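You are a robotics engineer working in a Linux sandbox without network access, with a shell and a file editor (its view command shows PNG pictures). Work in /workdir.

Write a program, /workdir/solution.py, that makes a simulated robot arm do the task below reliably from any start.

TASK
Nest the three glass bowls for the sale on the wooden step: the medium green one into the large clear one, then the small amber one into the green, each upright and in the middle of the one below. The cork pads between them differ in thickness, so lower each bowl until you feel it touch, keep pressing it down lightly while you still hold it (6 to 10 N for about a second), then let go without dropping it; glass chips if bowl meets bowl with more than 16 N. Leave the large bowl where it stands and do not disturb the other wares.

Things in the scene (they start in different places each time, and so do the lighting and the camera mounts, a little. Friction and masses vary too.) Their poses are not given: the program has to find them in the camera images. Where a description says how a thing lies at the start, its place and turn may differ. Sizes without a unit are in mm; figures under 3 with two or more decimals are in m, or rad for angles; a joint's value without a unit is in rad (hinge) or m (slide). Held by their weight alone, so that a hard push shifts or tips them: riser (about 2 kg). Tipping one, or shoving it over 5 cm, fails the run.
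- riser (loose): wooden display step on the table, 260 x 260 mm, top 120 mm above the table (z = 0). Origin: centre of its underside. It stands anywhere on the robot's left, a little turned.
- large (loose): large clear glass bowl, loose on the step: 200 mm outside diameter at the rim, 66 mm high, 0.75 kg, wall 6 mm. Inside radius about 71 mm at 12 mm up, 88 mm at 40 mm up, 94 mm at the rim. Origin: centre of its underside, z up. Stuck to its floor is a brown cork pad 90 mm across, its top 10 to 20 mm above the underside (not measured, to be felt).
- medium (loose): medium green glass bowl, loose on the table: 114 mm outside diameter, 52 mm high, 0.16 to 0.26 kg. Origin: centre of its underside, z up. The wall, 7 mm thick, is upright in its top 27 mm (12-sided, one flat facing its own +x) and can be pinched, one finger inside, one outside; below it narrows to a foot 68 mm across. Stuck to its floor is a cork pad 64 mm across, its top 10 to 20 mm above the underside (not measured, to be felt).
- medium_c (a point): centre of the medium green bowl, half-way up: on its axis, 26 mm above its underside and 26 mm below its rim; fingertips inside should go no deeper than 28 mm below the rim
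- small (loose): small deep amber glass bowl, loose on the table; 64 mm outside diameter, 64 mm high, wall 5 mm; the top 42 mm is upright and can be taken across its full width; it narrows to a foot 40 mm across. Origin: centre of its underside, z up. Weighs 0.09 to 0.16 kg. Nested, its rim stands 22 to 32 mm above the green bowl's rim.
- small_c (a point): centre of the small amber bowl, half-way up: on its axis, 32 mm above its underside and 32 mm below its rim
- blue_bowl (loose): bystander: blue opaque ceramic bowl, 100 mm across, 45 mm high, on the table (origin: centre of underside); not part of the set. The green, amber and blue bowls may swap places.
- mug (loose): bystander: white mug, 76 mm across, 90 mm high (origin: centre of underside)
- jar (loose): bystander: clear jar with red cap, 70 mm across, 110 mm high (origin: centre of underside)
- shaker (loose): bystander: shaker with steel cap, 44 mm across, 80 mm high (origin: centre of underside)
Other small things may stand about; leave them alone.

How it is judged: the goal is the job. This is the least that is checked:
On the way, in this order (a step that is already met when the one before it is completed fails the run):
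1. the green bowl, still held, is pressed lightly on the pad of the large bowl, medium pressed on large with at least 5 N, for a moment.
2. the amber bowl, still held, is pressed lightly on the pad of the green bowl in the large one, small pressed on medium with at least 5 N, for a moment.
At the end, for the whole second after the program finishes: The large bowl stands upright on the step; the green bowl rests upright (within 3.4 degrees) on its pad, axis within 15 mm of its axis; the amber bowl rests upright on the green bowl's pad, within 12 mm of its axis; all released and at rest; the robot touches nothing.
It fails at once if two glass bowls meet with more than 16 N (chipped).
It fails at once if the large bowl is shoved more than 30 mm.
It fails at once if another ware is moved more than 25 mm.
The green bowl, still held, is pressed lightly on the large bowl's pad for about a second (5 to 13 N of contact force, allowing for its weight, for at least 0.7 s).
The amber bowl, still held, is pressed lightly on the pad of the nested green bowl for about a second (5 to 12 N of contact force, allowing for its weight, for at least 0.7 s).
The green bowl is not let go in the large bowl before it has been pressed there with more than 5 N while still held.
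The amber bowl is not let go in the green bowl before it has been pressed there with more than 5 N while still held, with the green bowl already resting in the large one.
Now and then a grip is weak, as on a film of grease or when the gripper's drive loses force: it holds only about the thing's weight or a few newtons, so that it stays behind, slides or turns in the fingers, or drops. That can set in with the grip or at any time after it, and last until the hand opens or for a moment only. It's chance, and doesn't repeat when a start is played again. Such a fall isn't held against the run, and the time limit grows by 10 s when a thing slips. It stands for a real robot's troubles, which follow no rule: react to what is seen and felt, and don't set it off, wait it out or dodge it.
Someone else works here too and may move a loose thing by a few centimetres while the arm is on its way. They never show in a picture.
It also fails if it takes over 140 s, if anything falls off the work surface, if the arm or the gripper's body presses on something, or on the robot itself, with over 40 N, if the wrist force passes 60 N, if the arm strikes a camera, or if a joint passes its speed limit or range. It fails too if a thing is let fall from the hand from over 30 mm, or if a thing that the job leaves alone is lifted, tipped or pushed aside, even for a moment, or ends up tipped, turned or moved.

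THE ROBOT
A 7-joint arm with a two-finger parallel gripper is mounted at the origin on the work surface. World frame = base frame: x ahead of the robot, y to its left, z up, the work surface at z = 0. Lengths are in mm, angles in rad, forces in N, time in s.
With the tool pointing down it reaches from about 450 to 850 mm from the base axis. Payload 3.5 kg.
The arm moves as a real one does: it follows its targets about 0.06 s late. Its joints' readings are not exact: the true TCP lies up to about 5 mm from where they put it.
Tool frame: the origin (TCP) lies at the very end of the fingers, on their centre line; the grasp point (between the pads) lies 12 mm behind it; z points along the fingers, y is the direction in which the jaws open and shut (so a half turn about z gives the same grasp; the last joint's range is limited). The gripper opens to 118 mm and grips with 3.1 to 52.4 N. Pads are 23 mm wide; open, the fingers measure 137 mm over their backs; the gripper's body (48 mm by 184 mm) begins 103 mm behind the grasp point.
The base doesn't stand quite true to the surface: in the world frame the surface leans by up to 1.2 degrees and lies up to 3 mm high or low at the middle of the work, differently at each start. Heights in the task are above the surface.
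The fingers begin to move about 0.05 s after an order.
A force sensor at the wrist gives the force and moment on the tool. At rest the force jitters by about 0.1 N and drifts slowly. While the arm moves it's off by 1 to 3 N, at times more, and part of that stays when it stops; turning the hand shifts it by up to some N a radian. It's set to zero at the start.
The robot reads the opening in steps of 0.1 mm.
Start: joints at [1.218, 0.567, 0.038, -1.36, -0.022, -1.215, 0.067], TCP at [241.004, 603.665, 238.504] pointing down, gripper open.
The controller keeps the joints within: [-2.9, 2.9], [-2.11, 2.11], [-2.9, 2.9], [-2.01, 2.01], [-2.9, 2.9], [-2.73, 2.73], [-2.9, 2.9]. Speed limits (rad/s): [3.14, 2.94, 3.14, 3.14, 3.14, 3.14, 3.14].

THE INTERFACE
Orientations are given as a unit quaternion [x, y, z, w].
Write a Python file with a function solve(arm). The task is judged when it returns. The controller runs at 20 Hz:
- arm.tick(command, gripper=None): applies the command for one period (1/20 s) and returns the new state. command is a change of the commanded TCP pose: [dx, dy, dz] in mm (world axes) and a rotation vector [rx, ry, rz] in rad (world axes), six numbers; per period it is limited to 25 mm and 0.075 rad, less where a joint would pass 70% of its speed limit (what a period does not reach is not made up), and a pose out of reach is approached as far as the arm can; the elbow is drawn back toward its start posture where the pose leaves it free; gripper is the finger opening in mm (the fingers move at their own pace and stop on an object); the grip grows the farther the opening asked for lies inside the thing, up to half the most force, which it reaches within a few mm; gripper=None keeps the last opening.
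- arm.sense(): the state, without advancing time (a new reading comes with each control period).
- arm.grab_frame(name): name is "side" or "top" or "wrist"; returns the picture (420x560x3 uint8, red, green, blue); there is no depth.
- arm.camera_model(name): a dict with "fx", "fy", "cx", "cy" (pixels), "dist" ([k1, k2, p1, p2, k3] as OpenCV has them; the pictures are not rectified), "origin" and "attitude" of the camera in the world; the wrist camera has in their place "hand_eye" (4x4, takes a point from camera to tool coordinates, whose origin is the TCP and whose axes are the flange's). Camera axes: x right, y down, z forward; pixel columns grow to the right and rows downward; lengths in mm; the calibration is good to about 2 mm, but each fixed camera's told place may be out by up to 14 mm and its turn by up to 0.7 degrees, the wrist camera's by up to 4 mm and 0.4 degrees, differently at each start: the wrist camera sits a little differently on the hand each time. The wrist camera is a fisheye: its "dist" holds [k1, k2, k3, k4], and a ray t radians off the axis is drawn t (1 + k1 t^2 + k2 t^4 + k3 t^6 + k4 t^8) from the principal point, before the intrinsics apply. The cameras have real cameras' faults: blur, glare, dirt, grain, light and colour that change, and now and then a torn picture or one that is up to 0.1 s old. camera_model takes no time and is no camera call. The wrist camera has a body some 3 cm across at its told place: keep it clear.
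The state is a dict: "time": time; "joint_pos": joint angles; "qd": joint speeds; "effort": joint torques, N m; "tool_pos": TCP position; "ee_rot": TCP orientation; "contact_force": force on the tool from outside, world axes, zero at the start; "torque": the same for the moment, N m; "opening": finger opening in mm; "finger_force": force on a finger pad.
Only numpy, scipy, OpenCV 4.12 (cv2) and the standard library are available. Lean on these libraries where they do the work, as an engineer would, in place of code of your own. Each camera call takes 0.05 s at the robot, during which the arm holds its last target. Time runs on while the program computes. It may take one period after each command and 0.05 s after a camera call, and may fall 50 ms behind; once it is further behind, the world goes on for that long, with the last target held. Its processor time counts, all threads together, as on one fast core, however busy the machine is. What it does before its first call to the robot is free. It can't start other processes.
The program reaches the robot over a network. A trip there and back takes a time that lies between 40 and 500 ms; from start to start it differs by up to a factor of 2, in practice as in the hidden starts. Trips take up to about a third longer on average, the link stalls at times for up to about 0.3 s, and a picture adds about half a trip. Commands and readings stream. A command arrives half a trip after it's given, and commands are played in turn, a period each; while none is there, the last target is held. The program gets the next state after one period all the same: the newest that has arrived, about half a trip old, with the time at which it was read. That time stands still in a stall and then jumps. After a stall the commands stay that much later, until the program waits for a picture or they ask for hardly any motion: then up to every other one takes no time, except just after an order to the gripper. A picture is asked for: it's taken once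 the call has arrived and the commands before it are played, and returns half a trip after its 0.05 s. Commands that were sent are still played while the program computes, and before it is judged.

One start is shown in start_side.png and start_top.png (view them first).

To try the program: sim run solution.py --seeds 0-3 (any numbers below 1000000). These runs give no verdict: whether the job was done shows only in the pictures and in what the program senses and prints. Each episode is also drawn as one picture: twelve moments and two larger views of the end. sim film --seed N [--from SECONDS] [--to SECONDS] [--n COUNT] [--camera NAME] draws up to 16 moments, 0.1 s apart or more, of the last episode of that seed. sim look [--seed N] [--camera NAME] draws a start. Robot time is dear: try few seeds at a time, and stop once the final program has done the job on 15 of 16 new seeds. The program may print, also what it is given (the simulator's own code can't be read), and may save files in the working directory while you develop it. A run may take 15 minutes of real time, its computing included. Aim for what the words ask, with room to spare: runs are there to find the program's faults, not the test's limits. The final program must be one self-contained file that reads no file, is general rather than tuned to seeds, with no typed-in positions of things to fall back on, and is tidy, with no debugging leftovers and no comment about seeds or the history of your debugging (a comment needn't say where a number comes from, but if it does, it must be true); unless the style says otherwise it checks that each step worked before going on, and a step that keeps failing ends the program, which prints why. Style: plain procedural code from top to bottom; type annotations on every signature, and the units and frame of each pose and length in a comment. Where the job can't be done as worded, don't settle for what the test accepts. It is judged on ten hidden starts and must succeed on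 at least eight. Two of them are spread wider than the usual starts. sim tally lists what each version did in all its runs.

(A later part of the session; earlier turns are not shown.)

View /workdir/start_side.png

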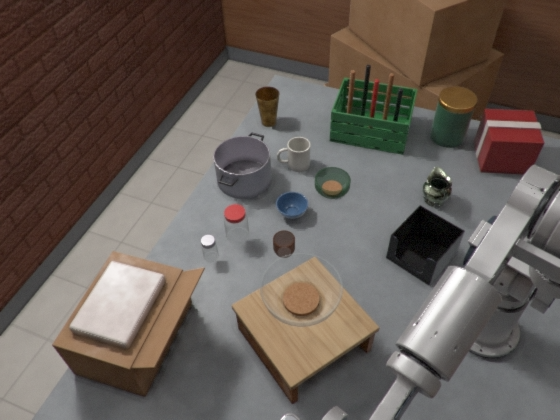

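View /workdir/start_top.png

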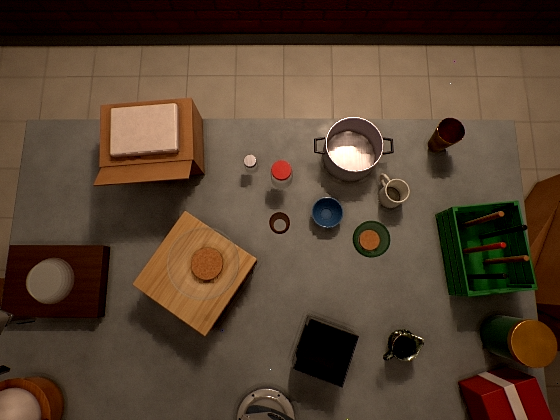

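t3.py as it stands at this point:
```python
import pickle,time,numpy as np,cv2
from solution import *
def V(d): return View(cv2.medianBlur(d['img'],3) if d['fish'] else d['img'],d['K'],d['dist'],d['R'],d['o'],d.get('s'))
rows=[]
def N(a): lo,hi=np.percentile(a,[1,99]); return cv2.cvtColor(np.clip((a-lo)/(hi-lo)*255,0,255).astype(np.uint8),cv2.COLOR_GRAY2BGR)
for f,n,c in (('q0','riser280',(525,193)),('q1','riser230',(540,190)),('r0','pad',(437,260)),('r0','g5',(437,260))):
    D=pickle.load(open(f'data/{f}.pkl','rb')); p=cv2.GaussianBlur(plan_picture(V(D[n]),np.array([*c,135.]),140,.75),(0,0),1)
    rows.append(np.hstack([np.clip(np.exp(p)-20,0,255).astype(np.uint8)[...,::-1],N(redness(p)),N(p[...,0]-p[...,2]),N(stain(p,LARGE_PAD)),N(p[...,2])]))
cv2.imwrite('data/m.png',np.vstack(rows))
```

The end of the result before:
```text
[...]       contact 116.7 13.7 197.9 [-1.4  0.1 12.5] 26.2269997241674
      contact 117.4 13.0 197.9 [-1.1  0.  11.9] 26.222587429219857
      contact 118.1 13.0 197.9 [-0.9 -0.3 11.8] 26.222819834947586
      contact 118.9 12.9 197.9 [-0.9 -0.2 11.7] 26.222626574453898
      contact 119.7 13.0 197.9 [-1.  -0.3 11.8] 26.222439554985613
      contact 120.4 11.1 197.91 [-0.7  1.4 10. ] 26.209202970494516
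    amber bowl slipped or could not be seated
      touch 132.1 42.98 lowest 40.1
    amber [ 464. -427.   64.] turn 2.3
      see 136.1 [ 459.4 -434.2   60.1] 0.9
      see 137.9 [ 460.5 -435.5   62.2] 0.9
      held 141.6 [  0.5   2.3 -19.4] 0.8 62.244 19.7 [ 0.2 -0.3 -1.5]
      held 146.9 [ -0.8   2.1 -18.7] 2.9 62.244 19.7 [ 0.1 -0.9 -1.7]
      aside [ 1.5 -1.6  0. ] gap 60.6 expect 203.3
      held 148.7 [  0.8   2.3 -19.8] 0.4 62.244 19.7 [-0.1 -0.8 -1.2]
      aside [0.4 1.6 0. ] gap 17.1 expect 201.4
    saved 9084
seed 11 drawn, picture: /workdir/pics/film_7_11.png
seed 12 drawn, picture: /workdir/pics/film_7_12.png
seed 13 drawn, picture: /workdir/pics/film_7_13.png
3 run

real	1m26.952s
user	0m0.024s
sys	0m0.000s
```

```bash
cd /workdir; cp solution.py exp.py; cat >> exp.py <<'E'

import pickle
def solve(arm):
    ov=take_view(arm,'top'); L=measure_seat(arm,None,spot_step(ov)+66*UP,110)
    move(arm,[at_height(L.rim,230)],gripper=20); move(arm,[at_height(L.rim,L.rim[2]-66+24)],speed=100)
    f0=upward_force(arm,.4).mean(); log=[]; z=[0.]
    def T(dz,rz=0):
        s=arm.tick([0,0,dz,0,0,rz]); z[0]+=dz; log.append((s['time'],z[0],s['tool_pos'][2],s['contact_force'][2]-f0,*s['joint_pos'],*s['effort'])); return s['contact_force'][2]-f0
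    def ramp(v,to):
        for i in range(400):
            f=T(-v/20)
            if (f>to if v>0 else f<to): break
    def hold(t):
        for i in range(int(t*20)): T(0)
    def back():
        ramp(-2,.7); hold(.5)
    ramp(1.2,1.3); hold(1.5); ramp(.3,11); hold(1.5); ramp(-.5,.7); hold(1)
    for i in range(10): T(.1)
    ramp(.6,6); hold(2); back()
    for i in range(10): T(.1)
    ramp(1.2,1.3); ramp(.4,7); hold(2); back()
    for i in range(10): T(.1)
    ramp(1.2,1.3); ramp(.4,7); hold(2); back()
    for i in range(10): T(.1)
    ramp(1.2,1.3); hold(1)
    for j in range(8):
        if T(-.12)>11: break
        hold(.8)
    back()
    pickle.dump(np.array(log),open('data/force.pkl','wb'))
E
sim run exp.py --seeds 11; python3 -c "import matplotlib" ; cat > plot.py <<'E'
import pickle,numpy as np,cv2,sys
L=pickle.load(open('data/force.pkl','rb')); i0=max(0,np.argmax(L[:,3]>1)-60); L=L[i0:]; n=len(L); W=1800
im=np.full((900,W,3),255,np.uint8); x=np.arange(n)*W/n
for f in range(0,16,2): cv2.line(im,(0,850-f*50),(W,850-f*50),(220,220,220)); cv2.putText(im,str(f),(0,850-f*50),0,.5,(0,0,0))
for t in range(0,n,20): cv2.line(im,(int(x[t]),0),(int(x[t]),900),(235,235,235))
k=np.argmax(L[:,3]>1)
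for y,c in ((L[:,3],(0,0,255)),(-(L[:,1]-L[k,1])*2+10,(255,0,0)),(-(L[:,2]-L[k,2])*2+10,(0,150,0))):
    cv2.polylines(im,[np.c_[x,850-y*50].astype(np.int32)],False,c,1,cv2.LINE_AA)
cv2.imwrite('data/m.png',im)
E
python3 plot.py
```

View /workdir/data/m.png

```text
seed 11: ran (65.69 s, 0.07 s of it while the program computed)
  peaks (forces smoothed over 0.04 s; joint_speed as a share of its limit): {'wrist_N': 13.58, 'joint_speed': 0.26}
  printed:
    large score 0.0239
    seat [414.4 133.3 174.6] 0.0 usual 123.6 stereo 130.40786589839973
seed 11 drawn, picture: /workdir/pics/film_8_11.png
1 run
Traceback (most recent call last):
  File "<string>", line 1, in <module>
    import matplotlib
ModuleNotFoundError: No module named 'matplotlib'
```

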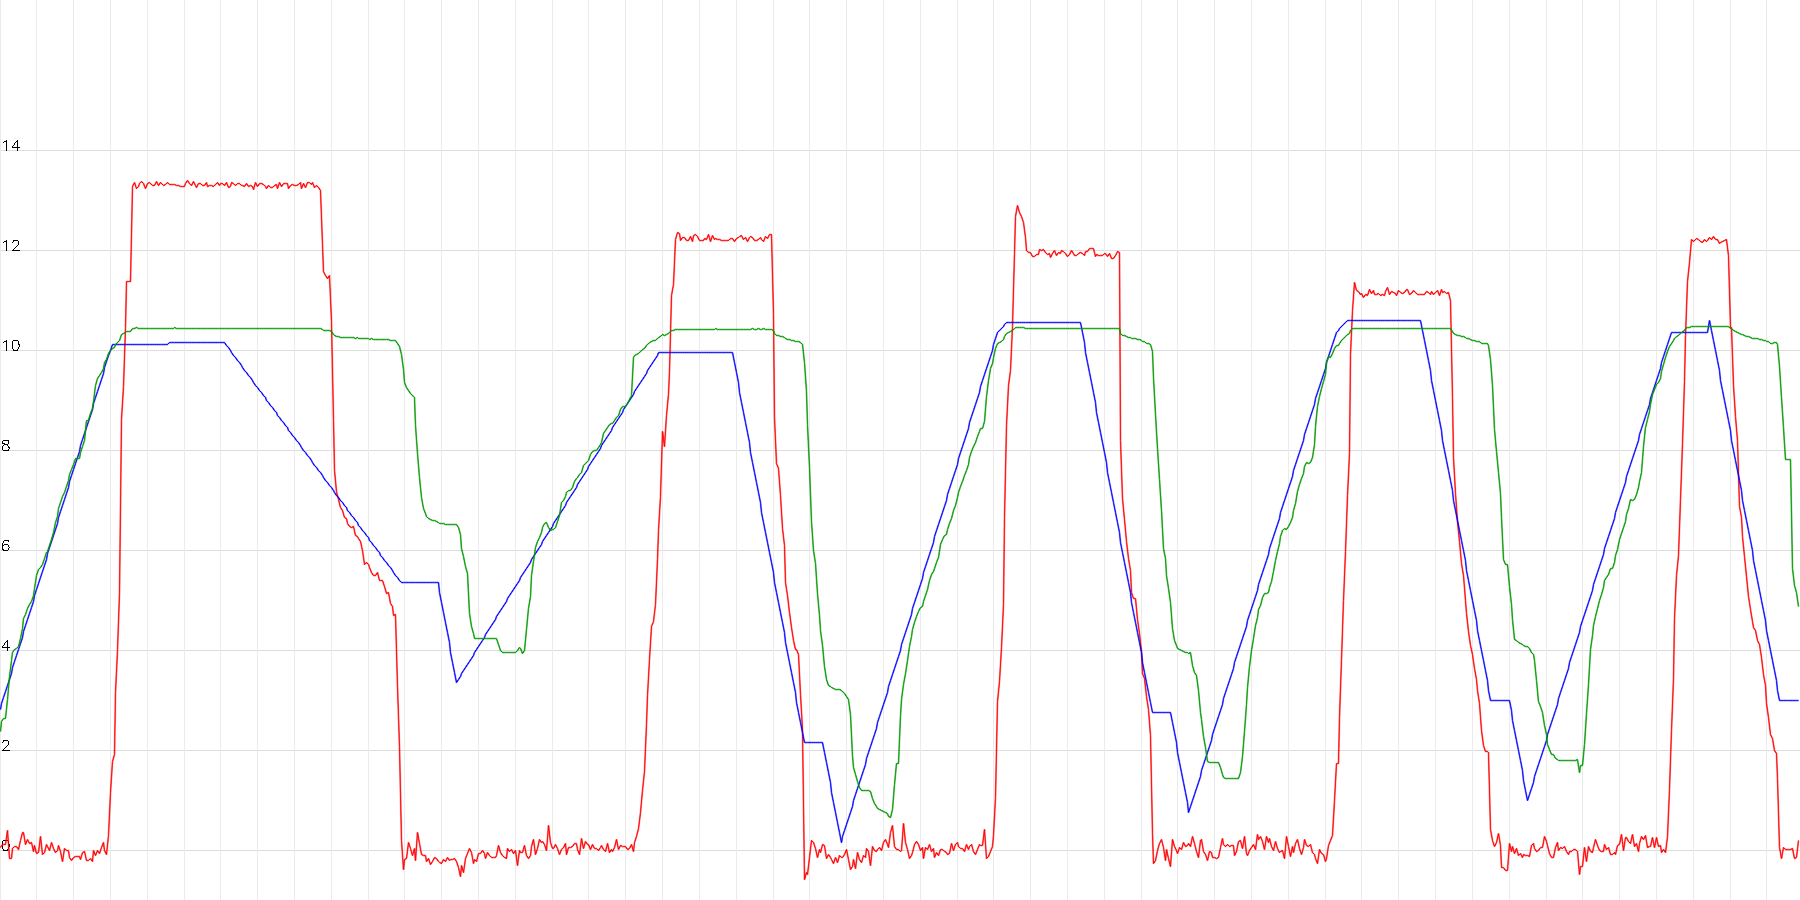

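```bash
cd /workdir; python3 - <<'E'
import pickle,numpy as np
np.set_printoptions(linewidth=200,suppress=True)
L=pickle.load(open('data/force.pkl','rb')); F=L[:,3]
on=np.nonzero((F[1:]>1)&(F[:-1]<=1))[0]
for k in on[:4]:
    print('--')
    for r in L[k-5:k+(28 if k==on[1] else 16)]: print(f"{r[0]:.2f} cmd {r[1]-L[k,1]:6.2f} z {r[2]:.2f} F {r[3]:5.1f}",((r[4:11]-L[k,4:11])*1e3).round(2),(r[11:]-L[k,11:]).round(1))
print('-- long')
for r in L[on[1]-140:on[1]:3]: print(f"{r[0]:.2f} cmd {r[1]:6.2f} z {r[2]:.2f} F {r[3]:5.1f}",((r[4:11]-L[k,4:11])*1e3).round(2),(r[11:]-L[k,11:]).round(1))
E
```

```text
--
17.78 cmd   0.30 z 125.73 F  -0.1 [-0.57 -0.67  0.87 -0.01 -1.05 -1.22  1.03] [-0.  -0.5  0.  -0.7 -0.   0.3 -0. ]
17.83 cmd   0.24 z 125.69 F   0.0 [-0.49 -0.58  0.76 -0.01 -0.89 -0.81  0.85] [ 0.   0.  -0.1 -0.6 -0.   0.  -0. ]
17.88 cmd   0.18 z 125.66 F   0.1 [-0.37 -0.45  0.59 -0.01 -0.65 -0.04  0.62] [ 0.   0.  -0.  -0.4 -0.  -0.1  0. ]
17.93 cmd   0.12 z 125.60 F  -0.0 [-0.23 -0.29  0.37 -0.01 -0.4  -0.02  0.39] [ 0.  -0.  -0.  -0.3 -0.  -0.   0. ]
17.97 cmd   0.06 z 125.57 F  -0.1 [-0.14 -0.18  0.22 -0.01 -0.23 -0.01  0.24] [ 0.  -0.1 -0.  -0.2 -0.  -0.  -0. ]
18.02 cmd   0.00 z 125.51 F   0.3 [0. 0. 0. 0. 0. 0. 0.] [0. 0. 0. 0. 0. 0. 0.]
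18.07 cmd  -0.06 z 125.47 F   1.1 [ 0.14  0.15 -0.23  0.02  0.22  0.02 -0.24] [-0.   0.3  0.   0.1  0.   0.1 -0. ]
18.10 cmd  -0.12 z 125.46 F   1.8 [ 0.24  0.23 -0.38  0.04  0.37  0.04 -0.4 ] [-0.1  0.6  0.1  0.3 -0.   0.   0. ]
18.11 cmd  -0.12 z 125.45 F   1.9 [ 0.27  0.24 -0.42  0.04  0.41  0.03 -0.44] [-0.1  0.7  0.1  0.3 -0.   0.1 -0. ]
18.16 cmd  -0.12 z 125.42 F   3.1 [ 0.43  0.35 -0.66  0.02  0.67  0.27 -0.66] [-0.1  1.1  0.1  0.4  0.  -0.  -0. ]
18.21 cmd  -0.12 z 125.40 F   4.0 [ 0.58  0.46 -0.91  0.04  0.91  0.28 -0.9 ] [-0.2  1.6  0.2  0.5  0.   0.  -0. ]
18.26 cmd  -0.12 z 125.37 F   5.1 [ 0.73  0.57 -1.15  0.06  1.14  0.29 -1.13] [-0.2  2.   0.3  0.6  0.1  0.1  0. ]
18.40 cmd  -0.12 z 125.32 F   8.6 [ 1.17  0.85 -1.83  0.09  1.81  0.49 -1.81] [-0.4  3.3  0.4  0.7  0.1  0.1 -0. ]
18.45 cmd  -0.12 z 125.31 F   9.3 [ 1.33  0.93 -2.08  0.11  2.04  0.5  -2.03] [-0.4  3.7  0.5  0.7  0.1  0.1  0. ]
18.50 cmd  -0.12 z 125.29 F  10.4 [ 1.49  1.01 -2.32  0.12  2.27  0.52 -2.27] [-0.5  4.   0.6  0.6  0.1  0.2 -0. ]
18.54 cmd  -0.12 z 125.29 F  11.4 [ 1.61  1.08 -2.52  0.14  2.46  0.53 -2.47] [-0.5  4.3  0.6  0.6  0.1  0.2  0. ]
18.54 cmd  -0.12 z 125.29 F  11.4 [ 1.61  1.08 -2.52  0.14  2.46  0.53 -2.47] [-0.5  4.3  0.6  0.6  0.1  0.2  0. ]
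18.54 cmd  -0.12 z 125.29 F  11.4 [ 1.61  1.08 -2.52  0.14  2.46  0.53 -2.47] [-0.5  4.3  0.6  0.6  0.1  0.2  0. ]
18.70 cmd  -0.12 z 125.26 F  13.3 [ 2.02  1.27 -3.13  0.15  3.04  0.71 -3.  ] [-0.7  4.8  0.8  0.7  0.1  0.2 -0. ]
18.75 cmd  -0.12 z 125.26 F  13.4 [ 2.02  1.27 -3.13  0.15  3.04  0.71 -3.01] [-0.6  4.8  0.8  0.6  0.1  0.2  0. ]
18.80 cmd  -0.12 z 125.25 F  13.2 [ 2.03  1.27 -3.14  0.15  3.04  0.71 -3.01] [-0.7  4.7  0.8  0.6  0.   0.2  0. ]
--
32.13 cmd   0.15 z 125.93 F   0.1 [-0.35 -0.44  0.55  1.19 -0.67 -0.22  0.67] [ 0.  -0.5  0.  -1.8  0.  -0.1  0. ]
32.31 cmd   0.12 z 125.55 F  -0.0 [-0.14 -0.16  0.25  0.03 -0.27 -0.02  0.3 ] [-0.1 -0.6  0.1 -0.2  0.  -0.1  0. ]
32.33 cmd   0.09 z 125.53 F   0.1 [-0.13 -0.14  0.22 -0.02 -0.25 -0.02  0.28] [-0.  -0.5  0.  -0.3  0.  -0.1 -0. ]
32.38 cmd   0.06 z 125.52 F   0.3 [-0.1  -0.11  0.18 -0.01 -0.2  -0.01  0.21] [ 0.  -0.2 -0.1 -0.2  0.  -0.1  0. ]
32.42 cmd   0.03 z 125.51 F   0.4 [-0.06 -0.06  0.11 -0.01 -0.11 -0.01  0.11] [ 0.  -0.1  0.  -0.1  0.   0.   0. ]
32.48 cmd   0.00 z 125.49 F   0.8 [0. 0. 0. 0. 0. 0. 0.] [0. 0. 0. 0. 0. 0. 0.]
32.54 cmd  -0.03 z 125.47 F   1.2 [ 0.08  0.09 -0.14  0.01  0.15  0.01 -0.15] [0.  0.1 0.1 0.2 0.1 0.  0. ]
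32.59 cmd  -0.06 z 125.45 F   1.6 [ 0.15  0.15 -0.24  0.02  0.26  0.06 -0.26] [-0.1  0.4  0.1  0.2  0.  -0.   0. ]
32.64 cmd  -0.09 z 125.43 F   2.5 [ 0.22  0.21 -0.36  0.    0.4   0.25 -0.35] [-0.1  0.6  0.1  0.3  0.  -0.   0. ]
32.70 cmd  -0.12 z 125.41 F   3.1 [ 0.31  0.28 -0.49  0.01  0.53  0.26 -0.49] [-0.1  0.8  0.2  0.5  0.   0.   0. ]
32.75 cmd  -0.15 z 125.40 F   3.8 [ 0.37  0.34 -0.59  0.02  0.62  0.26 -0.6 ] [-0.2  1.   0.2  0.6  0.1  0.1 -0. ]
32.80 cmd  -0.18 z 125.39 F   4.5 [ 0.43  0.4  -0.68  0.03  0.72  0.27 -0.69] [-0.3  1.1  0.3  0.7  0.1  0.1  0. ]
32.85 cmd  -0.21 z 125.38 F   4.6 [ 0.45  0.42 -0.72  0.03  0.75  0.27 -0.72] [-0.3  1.2  0.3  0.8  0.   0.1 -0. ]
32.90 cmd  -0.24 z 125.38 F   4.9 [ 0.46  0.43 -0.72  0.04  0.77  0.27 -0.77] [-0.1  1.7  0.2  0.9  0.1  0.2 -0. ]
32.95 cmd  -0.27 z 125.36 F   5.8 [ 0.49  0.48 -0.73  0.05  0.78  0.27 -0.86] [-0.1  1.9  0.1  0.9  0.2  0.2 -0. ]
32.98 cmd  -0.30 z 125.35 F   6.4 [ 0.49  0.51 -0.74  0.05  0.78  0.27 -0.92] [-0.   1.9 -0.   0.9  0.2  0.2 -0. ]
33.01 cmd  -0.30 z 125.34 F   7.1 [ 0.52  0.54 -0.75  0.06  0.78  0.27 -0.99] [ 0.2  2.5 -0.2  0.9  0.2  0.2  0. ]
33.06 cmd  -0.30 z 125.32 F   8.4 [ 0.56  0.61 -0.77  0.08  0.79  0.27 -1.16] [ 0.2  2.6 -0.4  0.9  0.3  0.3  0. ]
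33.11 cmd  -0.30 z 125.32 F   8.1 [ 0.67  0.66 -1.01  0.09  0.9   0.28 -1.29] [-0.4  2.8  0.4  0.9  0.3  0.3  0. ]
33.16 cmd  -0.30 z 125.32 F   8.7 [ 0.81  0.7  -1.33  0.06  1.45  0.46 -1.44] [-0.4  2.9  0.7  0.9  0.   0.2  0. ]
33.21 cmd  -0.30 z 125.31 F   9.1 [ 0.91  0.76 -1.51  0.07  1.63  0.46 -1.55] [-0.5  3.   0.6  0.9  0.1  0.3  0. ]
33.26 cmd  -0.30 z 125.30 F   9.6 [ 0.99  0.8  -1.62  0.08  1.7   0.47 -1.67] [-0.3  3.5  0.5  0.8  0.1  0.3  0. ]
33.35 cmd  -0.30 z 125.28 F  11.1 [ 1.18  0.93 -1.92  0.11  1.99  0.49 -1.97] [-0.5  3.7  0.7  0.9  0.1  0.4  0. ]
33.40 cmd  -0.30 z 125.27 F  11.3 [ 1.26  0.97 -2.04  0.11  2.11  0.49 -2.09] [-0.5  4.   0.7  0.9  0.1  0.4  0. ]
33.45 cmd  -0.30 z 125.27 F  12.2 [ 1.33  0.99 -2.14  0.1   2.21  0.58 -2.2 ] [-0.5  4.2  0.7  0.8  0.1  0.2  0. ]
33.51 cmd  -0.30 z 125.26 F  12.3 [ 1.39  1.02 -2.25  0.1   2.31  0.64 -2.28] [-0.7  4.1  0.8  0.9  0.1  0.3 -0. ]
33.56 cmd  -0.30 z 125.27 F  12.3 [ 1.42  1.02 -2.26  0.1   2.32  0.64 -2.29] [-0.6  4.1  0.8  0.8  0.1  0.3 -0. ]
33.61 cmd  -0.30 z 125.27 F  12.2 [ 1.42  1.02 -2.26  0.1   2.32  0.64 -2.29] [-0.6  4.1  0.8  0.8  0.1  0.4  0. ]
33.62 cmd  -0.30 z 125.27 F  12.3 [ 1.41  1.02 -2.26  0.1   2.32  0.63 -2.29] [-0.6  4.1  0.8  0.8  0.1  0.3 -0. ]
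33.64 cmd  -0.30 z 125.26 F  12.2 [ 1.41  1.02 -2.26  0.1   2.32  0.64 -2.29] [-0.6  4.1  0.8  0.8  0.1  0.3 -0. ]
33.69 cmd  -0.30 z 125.26 F  12.2 [ 1.41  1.02 -2.27  0.1   2.33  0.63 -2.29] [-0.6  4.1  0.8  0.8  0.1  0.3  0. ]
33.74 cmd  -0.30 z 125.26 F  12.2 [ 1.41  1.02 -2.26  0.1   2.32  0.63 -2.29] [-0.6  4.1  0.8  0.8  0.1  0.3  0. ]
33.83 cmd  -0.30 z 125.27 F  12.3 [ 1.42  1.02 -2.26  0.1   2.33  0.63 -2.29] [-0.6  4.1  0.8  0.8  0.1  0.3  0. ]
--
41.75 cmd   0.30 z 126.19 F   0.4 [-0.53 -0.92  0.87  1.29 -1.26 -0.08  1.21] [-0.2 -0.7  0.2 -0.9 -0.  -0.5 -0. ]
41.80 cmd   0.24 z 125.94 F  -0.2 [-0.45 -0.78  0.74  0.51 -1.04 -0.01  1.01] [-0.2 -0.7  0.2  0.2 -0.  -0.4 -0. ]
41.85 cmd   0.18 z 125.78 F  -0.1 [-0.36 -0.61  0.58  0.08 -0.83 -0.01  0.83] [-0.3 -1.1  0.3  0.3 -0.  -0.4 -0. ]
41.97 cmd   0.12 z 125.66 F  -0.0 [-0.2  -0.35  0.34 -0.   -0.48 -0.01  0.47] [-0.2 -0.6  0.2  0.  -0.  -0.2 -0.1]
42.02 cmd   0.06 z 125.61 F   0.1 [-0.11 -0.2   0.19 -0.   -0.26 -0.    0.28] [-0.2 -0.7  0.2  0.1 -0.  -0.1 -0. ]
42.08 cmd   0.00 z 125.54 F   0.3 [0. 0. 0. 0. 0. 0. 0.] [0. 0. 0. 0. 0. 0. 0.]
42.12 cmd  -0.06 z 125.46 F   1.0 [ 0.16  0.25 -0.26 -0.02  0.37  0.55 -0.3 ] [-0.3 -0.7  0.3 -0.1 -0.  -0.2 -0. ]
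42.17 cmd  -0.12 z 125.41 F   3.0 [ 0.3   0.42 -0.51  0.01  0.62  0.55 -0.55] [-0.4 -0.3  0.4 -0.1 -0.1 -0.1 -0. ]
42.20 cmd  -0.14 z 125.40 F   3.4 [ 0.37  0.48 -0.61  0.02  0.72  0.55 -0.66] [-0.4  0.1  0.4 -0.1 -0.  -0.  -0. ]
42.25 cmd  -0.16 z 125.38 F   4.0 [ 0.48  0.55 -0.79  0.03  0.9   0.56 -0.86] [-0.5  0.7  0.4 -0.2  0.   0.  -0. ]
42.30 cmd  -0.18 z 125.37 F   4.9 [ 0.58  0.63 -0.95  0.05  1.08  0.57 -1.07] [-0.4  1.1  0.5 -0.2  0.   0.1 -0. ]
42.35 cmd  -0.20 z 125.34 F   6.7 [ 0.68  0.73 -1.13  0.03  1.3   0.74 -1.27] [-0.5  1.5  0.6 -0.3  0.   0.1  0. ]
42.45 cmd  -0.22 z 125.31 F   8.5 [ 0.9   0.89 -1.51  0.07  1.7   0.76 -1.68] [-0.6  2.3  0.7 -0.4  0.1  0.2 -0. ]
42.50 cmd  -0.22 z 125.30 F   9.3 [ 1.01  0.96 -1.69  0.08  1.9   0.77 -1.88] [-0.7  2.7  0.8 -0.3  0.1  0.3 -0. ]
42.52 cmd  -0.22 z 125.29 F   9.6 [ 1.04  0.99 -1.76  0.09  1.96  0.77 -1.95] [-0.7  2.8  0.7 -0.4  0.1  0.3 -0. ]
42.57 cmd  -0.22 z 125.28 F  10.5 [ 1.15  1.06 -1.94  0.1   2.16  0.78 -2.14] [-0.7  3.1  0.9 -0.4  0.1  0.3 -0. ]
42.62 cmd  -0.22 z 125.26 F  11.9 [ 1.27  1.13 -2.13  0.08  2.38  0.92 -2.36] [-0.8  3.5  0.9 -0.5  0.1  0.3 -0. ]
42.67 cmd  -0.22 z 125.25 F  12.7 [ 1.38  1.2  -2.32  0.1   2.58  0.93 -2.56] [-0.8  3.8  1.  -0.4  0.1  0.4  0. ]
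42.76 cmd  -0.22 z 125.25 F  12.9 [ 1.49  1.25 -2.48  0.11  2.73  0.94 -2.69] [-0.9  3.8  1.  -0.5  0.1  0.4 -0. ]
42.81 cmd  -0.22 z 125.25 F  12.8 [ 1.5   1.25 -2.5   0.11  2.74  0.94 -2.74] [-0.8  4.1  1.  -0.5  0.1  0.3 -0. ]
42.84 cmd  -0.22 z 125.25 F  12.7 [ 1.52  1.25 -2.53  0.11  2.78  0.95 -2.78] [-0.8  4.3  1.  -0.5  0.1  0.4 -0. ]
--
51.05 cmd   0.30 z 125.72 F  -0.2 [-0.42 -0.9   1.42  0.05 -1.15 -1.26  1.13] [-0.  -0.2 -1.1  0.3 -0.1  0.3  0. ]
51.12 cmd   0.24 z 125.60 F  -0.2 [-0.31 -0.68  1.41 -0.02 -0.86 -0.25  0.86] [-0.  -0.2 -1.6  0.3 -0.1 -0.1  0. ]
51.17 cmd   0.18 z 125.54 F   0.1 [-0.23 -0.52  1.33 -0.02 -0.66 -0.01  0.67] [-0.2 -0.2 -1.1  0.3 -0.1 -0.1 -0. ]
51.23 cmd   0.12 z 125.55 F   0.2 [-0.15 -0.37  0.67 -0.02 -0.45 -0.02  0.49] [-0.1 -0.2 -0.   0.2 -0.1 -0.1  0. ]
51.31 cmd   0.06 z 125.51 F   0.3 [-0.06 -0.13  0.06 -0.01 -0.14 -0.01  0.18] [ 0.  -0.1  0.1  0.1 -0.1 -0.  -0. ]
51.36 cmd   0.00 z 125.46 F   1.0 [0. 0. 0. 0. 0. 0. 0.] [0. 0. 0. 0. 0. 0. 0.]
51.41 cmd  -0.06 z 125.43 F   1.7 [ 0.05  0.09 -0.07  0.01  0.05  0.01 -0.16] [ 0.   0.5  0.1 -0.1  0.   0.1 -0. ]
51.41 cmd  -0.08 z 125.43 F   1.7 [ 0.05  0.09 -0.07  0.01  0.05  0.01 -0.16] [ 0.   0.5  0.1 -0.1  0.   0.1 -0. ]
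51.46 cmd  -0.10 z 125.41 F   2.7 [ 0.11  0.18 -0.17  0.02  0.2   0.06 -0.34] [ 0.1  0.8  0.2 -0.2  0.1  0.  -0. ]
51.51 cmd  -0.12 z 125.38 F   3.8 [ 0.18  0.26 -0.31  0.01  0.4   0.22 -0.5 ] [ 0.   1.2  0.4 -0.3  0.1  0.1 -0. ]
51.56 cmd  -0.14 z 125.35 F   5.0 [ 0.25  0.36 -0.45  0.02  0.57  0.23 -0.7 ] [ 0.   1.6  0.5 -0.5  0.1  0.2 -0. ]
51.60 cmd  -0.16 z 125.34 F   6.0 [ 0.32  0.43 -0.57  0.03  0.7   0.23 -0.86] [ 0.   2.   0.6 -0.5  0.2  0.2 -0. ]
51.65 cmd  -0.18 z 125.32 F   7.1 [ 0.4   0.51 -0.72  0.05  0.87  0.24 -1.04] [ 0.   2.4  0.7 -0.6  0.2  0.2 -0. ]
51.70 cmd  -0.18 z 125.31 F   7.9 [ 0.48  0.58 -0.87  0.07  1.06  0.25 -1.23] [-0.1  2.8  0.8 -0.6  0.1  0.3 -0. ]
51.80 cmd  -0.18 z 125.28 F   9.9 [ 0.66  0.71 -1.19  0.06  1.43  0.4  -1.6 ] [-0.2  3.5  0.9 -0.7  0.2  0.3 -0. ]
51.85 cmd  -0.18 z 125.26 F  10.8 [ 0.76  0.79 -1.36  0.07  1.61  0.4  -1.79] [-0.2  3.9  1.  -0.7  0.2  0.4 -0.1]
51.89 cmd  -0.18 z 125.26 F  11.3 [ 0.82  0.83 -1.48  0.09  1.73  0.41 -1.89] [-0.3  3.7  1.1 -0.7  0.2  0.4 -0. ]
51.94 cmd  -0.18 z 125.26 F  11.2 [ 0.86  0.83 -1.52  0.09  1.77  0.41 -1.93] [-0.3  3.7  1.  -0.7  0.2  0.4 -0. ]
51.99 cmd  -0.18 z 125.26 F  11.2 [ 0.87  0.83 -1.53  0.09  1.77  0.41 -1.95] [-0.2  3.9  1.  -0.7  0.2  0.4 -0. ]
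52.04 cmd  -0.18 z 125.26 F  11.1 [ 0.88  0.84 -1.53  0.09  1.77  0.41 -2.  ] [-0.2  4.2  0.9 -0.8  0.2  0.4 -0. ]
52.10 cmd  -0.18 z 125.26 F  11.1 [ 0.89  0.84 -1.53  0.08  1.76  0.42 -2.06] [-0.1  4.5  0.8 -0.8  0.3  0.5 -0. ]
-- long
25.38 cmd  -5.42 z 125.37 F   5.4 [-27.94 -14.02  40.47  -9.85 -30.78   7.02  29.08] [-0.3 -7.9  0.5 14.6 -0.9 -1.7  0.5]
25.52 cmd  -5.35 z 125.37 F   5.1 [-27.88 -14.01  40.41  -9.85 -30.77   7.03  29.08] [-0.3 -8.6  0.4 14.8 -1.  -1.8  0.5]
25.75 cmd  -5.27 z 125.38 F   4.7 [-27.78 -14.01  40.32  -9.85 -30.77   7.03  29.08] [-0.4 -9.7  0.4 15.  -1.1 -1.9  0.5]
25.91 cmd  -5.20 z 125.44 F   2.1 [-27.76 -13.98  40.28  -9.57 -30.78   6.93  29.08] [ -0.3 -16.1   0.4  16.4  -1.7  -3.1   0.8]
26.07 cmd  -5.17 z 125.80 F  -0.2 [-27.76 -13.96  40.29  -8.1  -30.77   5.39  30.09] [ -0.3 -23.6   0.4  15.3  -2.5  -3.4   0.8]
26.23 cmd  -5.17 z 125.91 F   0.0 [-27.76 -13.96  40.29  -7.68 -30.77   3.46  30.63] [ -0.2 -31.6   0.3  15.5  -3.2  -3.4   0.8]
26.40 cmd  -5.17 z 126.23 F  -0.2 [-27.76 -14.6   40.3   -7.43 -30.77   2.38  30.97] [  0.2 -33.4   0.1  15.6  -4.1  -3.4   0.8]
26.55 cmd  -5.17 z 126.95 F  -0.1 [-27.76 -16.19  40.29  -7.28 -31.89   1.88  31.13] [  0.3 -31.8  -0.1  15.5  -4.   -3.4   0.8]
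26.71 cmd  -5.17 z 127.14 F  -0.2 [-27.77 -16.6   40.29  -7.27 -32.44   1.7   31.19] [  0.5 -32.5  -0.3  15.5  -4.1  -3.4   0.8]
26.84 cmd  -5.17 z 127.17 F  -0.2 [-27.76 -16.68  40.3   -7.26 -32.66   1.63  31.23] [  0.6 -32.6  -0.4  15.6  -4.1  -3.4   0.8]
26.99 cmd  -5.17 z 127.20 F  -0.2 [-27.76 -16.73  40.29  -7.27 -32.79   1.57  31.24] [  0.9 -32.6  -0.6  15.6  -4.1  -3.4   0.8]
27.12 cmd  -4.87 z 127.21 F  -0.2 [-27.76 -16.76  40.29  -7.27 -32.86   1.56  31.25] [  1.  -32.6  -0.7  15.6  -4.1  -3.4   0.8]
27.27 cmd  -4.57 z 127.22 F  -0.2 [-27.76 -16.76  40.29  -7.27 -32.89   1.54  31.26] [  1.2 -32.6  -0.9  15.7  -4.1  -3.4   0.8]
27.46 cmd  -4.27 z 127.22 F  -0.2 [-27.76 -16.77  40.29  -7.27 -32.92   1.54  31.26] [  1.6 -32.7  -1.1  15.7  -4.1  -3.4   0.8]
27.57 cmd  -4.23 z 127.32 F  -0.5 [-27.69 -16.98  40.21  -7.26 -33.09   1.54  31.26] [  0.8 -32.9  -0.8  16.2  -4.1  -3.7   0.9]
27.71 cmd  -4.32 z 127.64 F  -0.2 [-26.89 -17.48  39.11  -7.27 -33.37   0.12  31.74] [ -0.1 -32.5   0.4  17.   -4.1  -3.3   0.8]
27.90 cmd  -4.41 z 128.24 F  -0.0 [-26.69 -18.08  39.11  -5.9  -33.74  -0.59  32.06] [ -0.1 -32.6   0.6  15.4  -4.1  -3.4   0.8]
28.05 cmd  -4.50 z 128.36 F  -0.2 [-26.66 -18.35  39.11  -5.88 -33.87  -1.04  32.17] [ -0.  -31.4   0.4  15.2  -4.   -3.4   0.8]
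28.12 cmd  -4.59 z 128.36 F  -0.0 [-26.63 -18.36  39.11  -5.88 -33.88  -1.04  32.17] [  0.  -30.5   0.2  15.1  -3.9  -3.3   0.7]
28.27 cmd  -4.68 z 128.36 F  -0.0 [-26.52 -18.36  39.11  -5.88 -33.88  -1.04  32.17] [ -0.  -28.3  -0.4  14.7  -3.5  -3.2   0.5]
28.45 cmd  -4.77 z 128.36 F  -0.1 [-26.37 -18.35  39.12  -5.88 -33.88  -1.04  32.17] [  0.1 -24.9  -1.4  14.2  -3.   -2.9   0.3]
28.52 cmd  -4.86 z 128.42 F   0.1 [-26.24 -18.35  38.54  -5.88 -33.88  -1.04  32.17] [ -0.1 -23.2   0.2  14.   -2.7  -2.8   0.2]
28.74 cmd  -4.95 z 128.50 F  -0.2 [-26.01 -18.35  37.75  -5.88 -33.87  -1.04  31.35] [ -0.1 -17.5   0.3  13.3  -1.7  -2.4   0. ]
28.93 cmd  -5.04 z 128.50 F  -0.0 [-25.82 -18.35  37.75  -5.88 -33.87  -1.04  30.6 ] [  0.  -11.2  -0.1  12.8  -0.7  -2.   -0. ]
29.08 cmd  -5.13 z 128.50 F  -0.0 [-25.63 -18.35  37.75  -5.88 -33.88  -1.03  30.11] [-0.  -5.4 -0.7 12.3  0.3 -1.7 -0.1]
29.24 cmd  -5.22 z 128.45 F  -0.0 [-25.42 -18.35  37.61  -5.88 -32.05  -1.04  29.67] [-0.2  1.4 -0.7 11.8 -0.1 -1.2 -0. ]
29.38 cmd  -5.31 z 128.27 F  -0.1 [-25.28 -17.66  36.39  -5.88 -31.35  -1.04  29.33] [ 0.   0.7  0.4 11.4 -0.1 -0.8 -0.1]
29.50 cmd  -5.40 z 127.73 F   0.1 [-25.08 -16.36  36.4   -5.88 -30.74  -1.04  28.95] [-0.1 -0.6  0.1 10.9 -0.1 -0.4  0. ]
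29.68 cmd  -5.49 z 127.39 F   0.0 [-24.85 -15.58  36.39  -5.88 -30.16  -1.04  28.53] [ 0.   0.1 -0.5 10.2 -0.   0.2 -0. ]
29.84 cmd  -5.58 z 127.25 F   0.2 [-24.66 -15.26  36.4   -5.88 -29.73   0.65  28.17] [ 0.   0.2 -1.3  9.6 -0.1 -0.1 -0. ]
29.98 cmd  -5.67 z 127.25 F   0.5 [-24.56 -15.09  35.63  -5.88 -29.55   0.98  28.02] [ 0.   0.3  0.4  9.1 -0.1 -0.1 -0. ]
30.07 cmd  -5.76 z 127.27 F   0.0 [-24.51 -15.01  35.1   -5.88 -29.55   1.17  27.85] [ 0.   0.3  0.4  8.8  0.1 -0.1 -0. ]
30.21 cmd  -5.85 z 127.13 F  -0.1 [-24.27 -14.65  35.04  -5.87 -29.42   1.49  27.43] [-0.  -0.   0.2  8.2  0.2 -0.1 -0. ]
30.46 cmd  -5.94 z 126.94 F   0.1 [-23.94 -14.2   34.76  -5.88 -28.42   1.89  26.82] [-0.   0.1  0.1  7.1  0.2 -0.1 -0. ]
30.55 cmd  -6.03 z 126.87 F   0.1 [-23.8  -13.98  34.56  -5.88 -28.42   2.03  26.59] [ 0.  -0.   0.1  6.7  0.3 -0.1 -0. ]
30.70 cmd  -6.12 z 126.76 F   0.1 [-23.63 -13.73  34.33  -5.88 -27.29   2.21  26.26] [-0.   0.1  0.1  6.1 -0.1 -0.1  0. ]
30.83 cmd  -6.21 z 126.70 F   0.2 [-23.47 -13.51  34.09  -5.88 -27.29   2.37  25.97] [-0.   0.1  0.1  5.5  0.  -0.1 -0. ]
31.04 cmd  -6.30 z 126.59 F   0.1 [-23.22 -13.16  33.71  -5.88 -27.29   2.62  25.51] [-0.   0.1  0.1  4.5  0.4 -0.1 -0. ]
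31.18 cmd  -6.39 z 126.49 F   0.1 [-23.06 -12.93  33.47  -5.88 -26.15   2.78  25.21] [-0.   0.1  0.1  3.9 -0.1 -0.1 -0. ]
31.25 cmd  -6.48 z 126.45 F  -0.0 [-22.97 -12.8   33.33  -5.87 -26.08   2.87  25.05] [-0.   0.1  0.1  3.5 -0.1 -0.  -0. ]
31.50 cmd  -6.57 z 126.31 F   0.0 [-22.67 -12.37  32.87  -5.88 -25.72   3.16  24.49] [-0.   0.   0.1  2.3 -0.1 -0.1  0. ]
31.66 cmd  -6.66 z 126.22 F  -0.0 [-22.49 -12.1   32.58  -5.88 -25.4    3.35  24.15] [-0.  -0.   0.2  1.4 -0.1 -0.1  0. ]
31.74 cmd  -6.75 z 126.18 F   0.0 [-22.4  -11.97  32.44  -5.87 -25.24   3.44  23.98] [-0.   0.1  0.1  1.  -0.  -0.1 -0. ]
31.95 cmd  -6.84 z 126.07 F   0.1 [-22.17 -11.65  32.09  -5.88 -24.82   3.66  23.56] [-0.   0.1  0.1 -0.1 -0.1 -0.1 -0. ]
32.01 cmd  -6.93 z 126.03 F   0.1 [-22.09 -11.54  31.96  -5.88 -24.64   3.75  23.38] [ 0.   0.3  0.1 -0.4 -0.1 -0.1  0. ]
32.13 cmd  -7.02 z 125.93 F   0.1 [-21.89 -11.24  31.65  -5.87 -24.28   3.94  23.04] [ 0.  -0.1  0.1 -1.1 -0.  -0.1 -0. ]
32.38 cmd  -7.11 z 125.52 F   0.3 [-21.65 -10.91  31.28  -7.08 -23.81   4.15  22.58] [ 0.   0.2  0.   0.5 -0.1 -0.1 -0. ]
```

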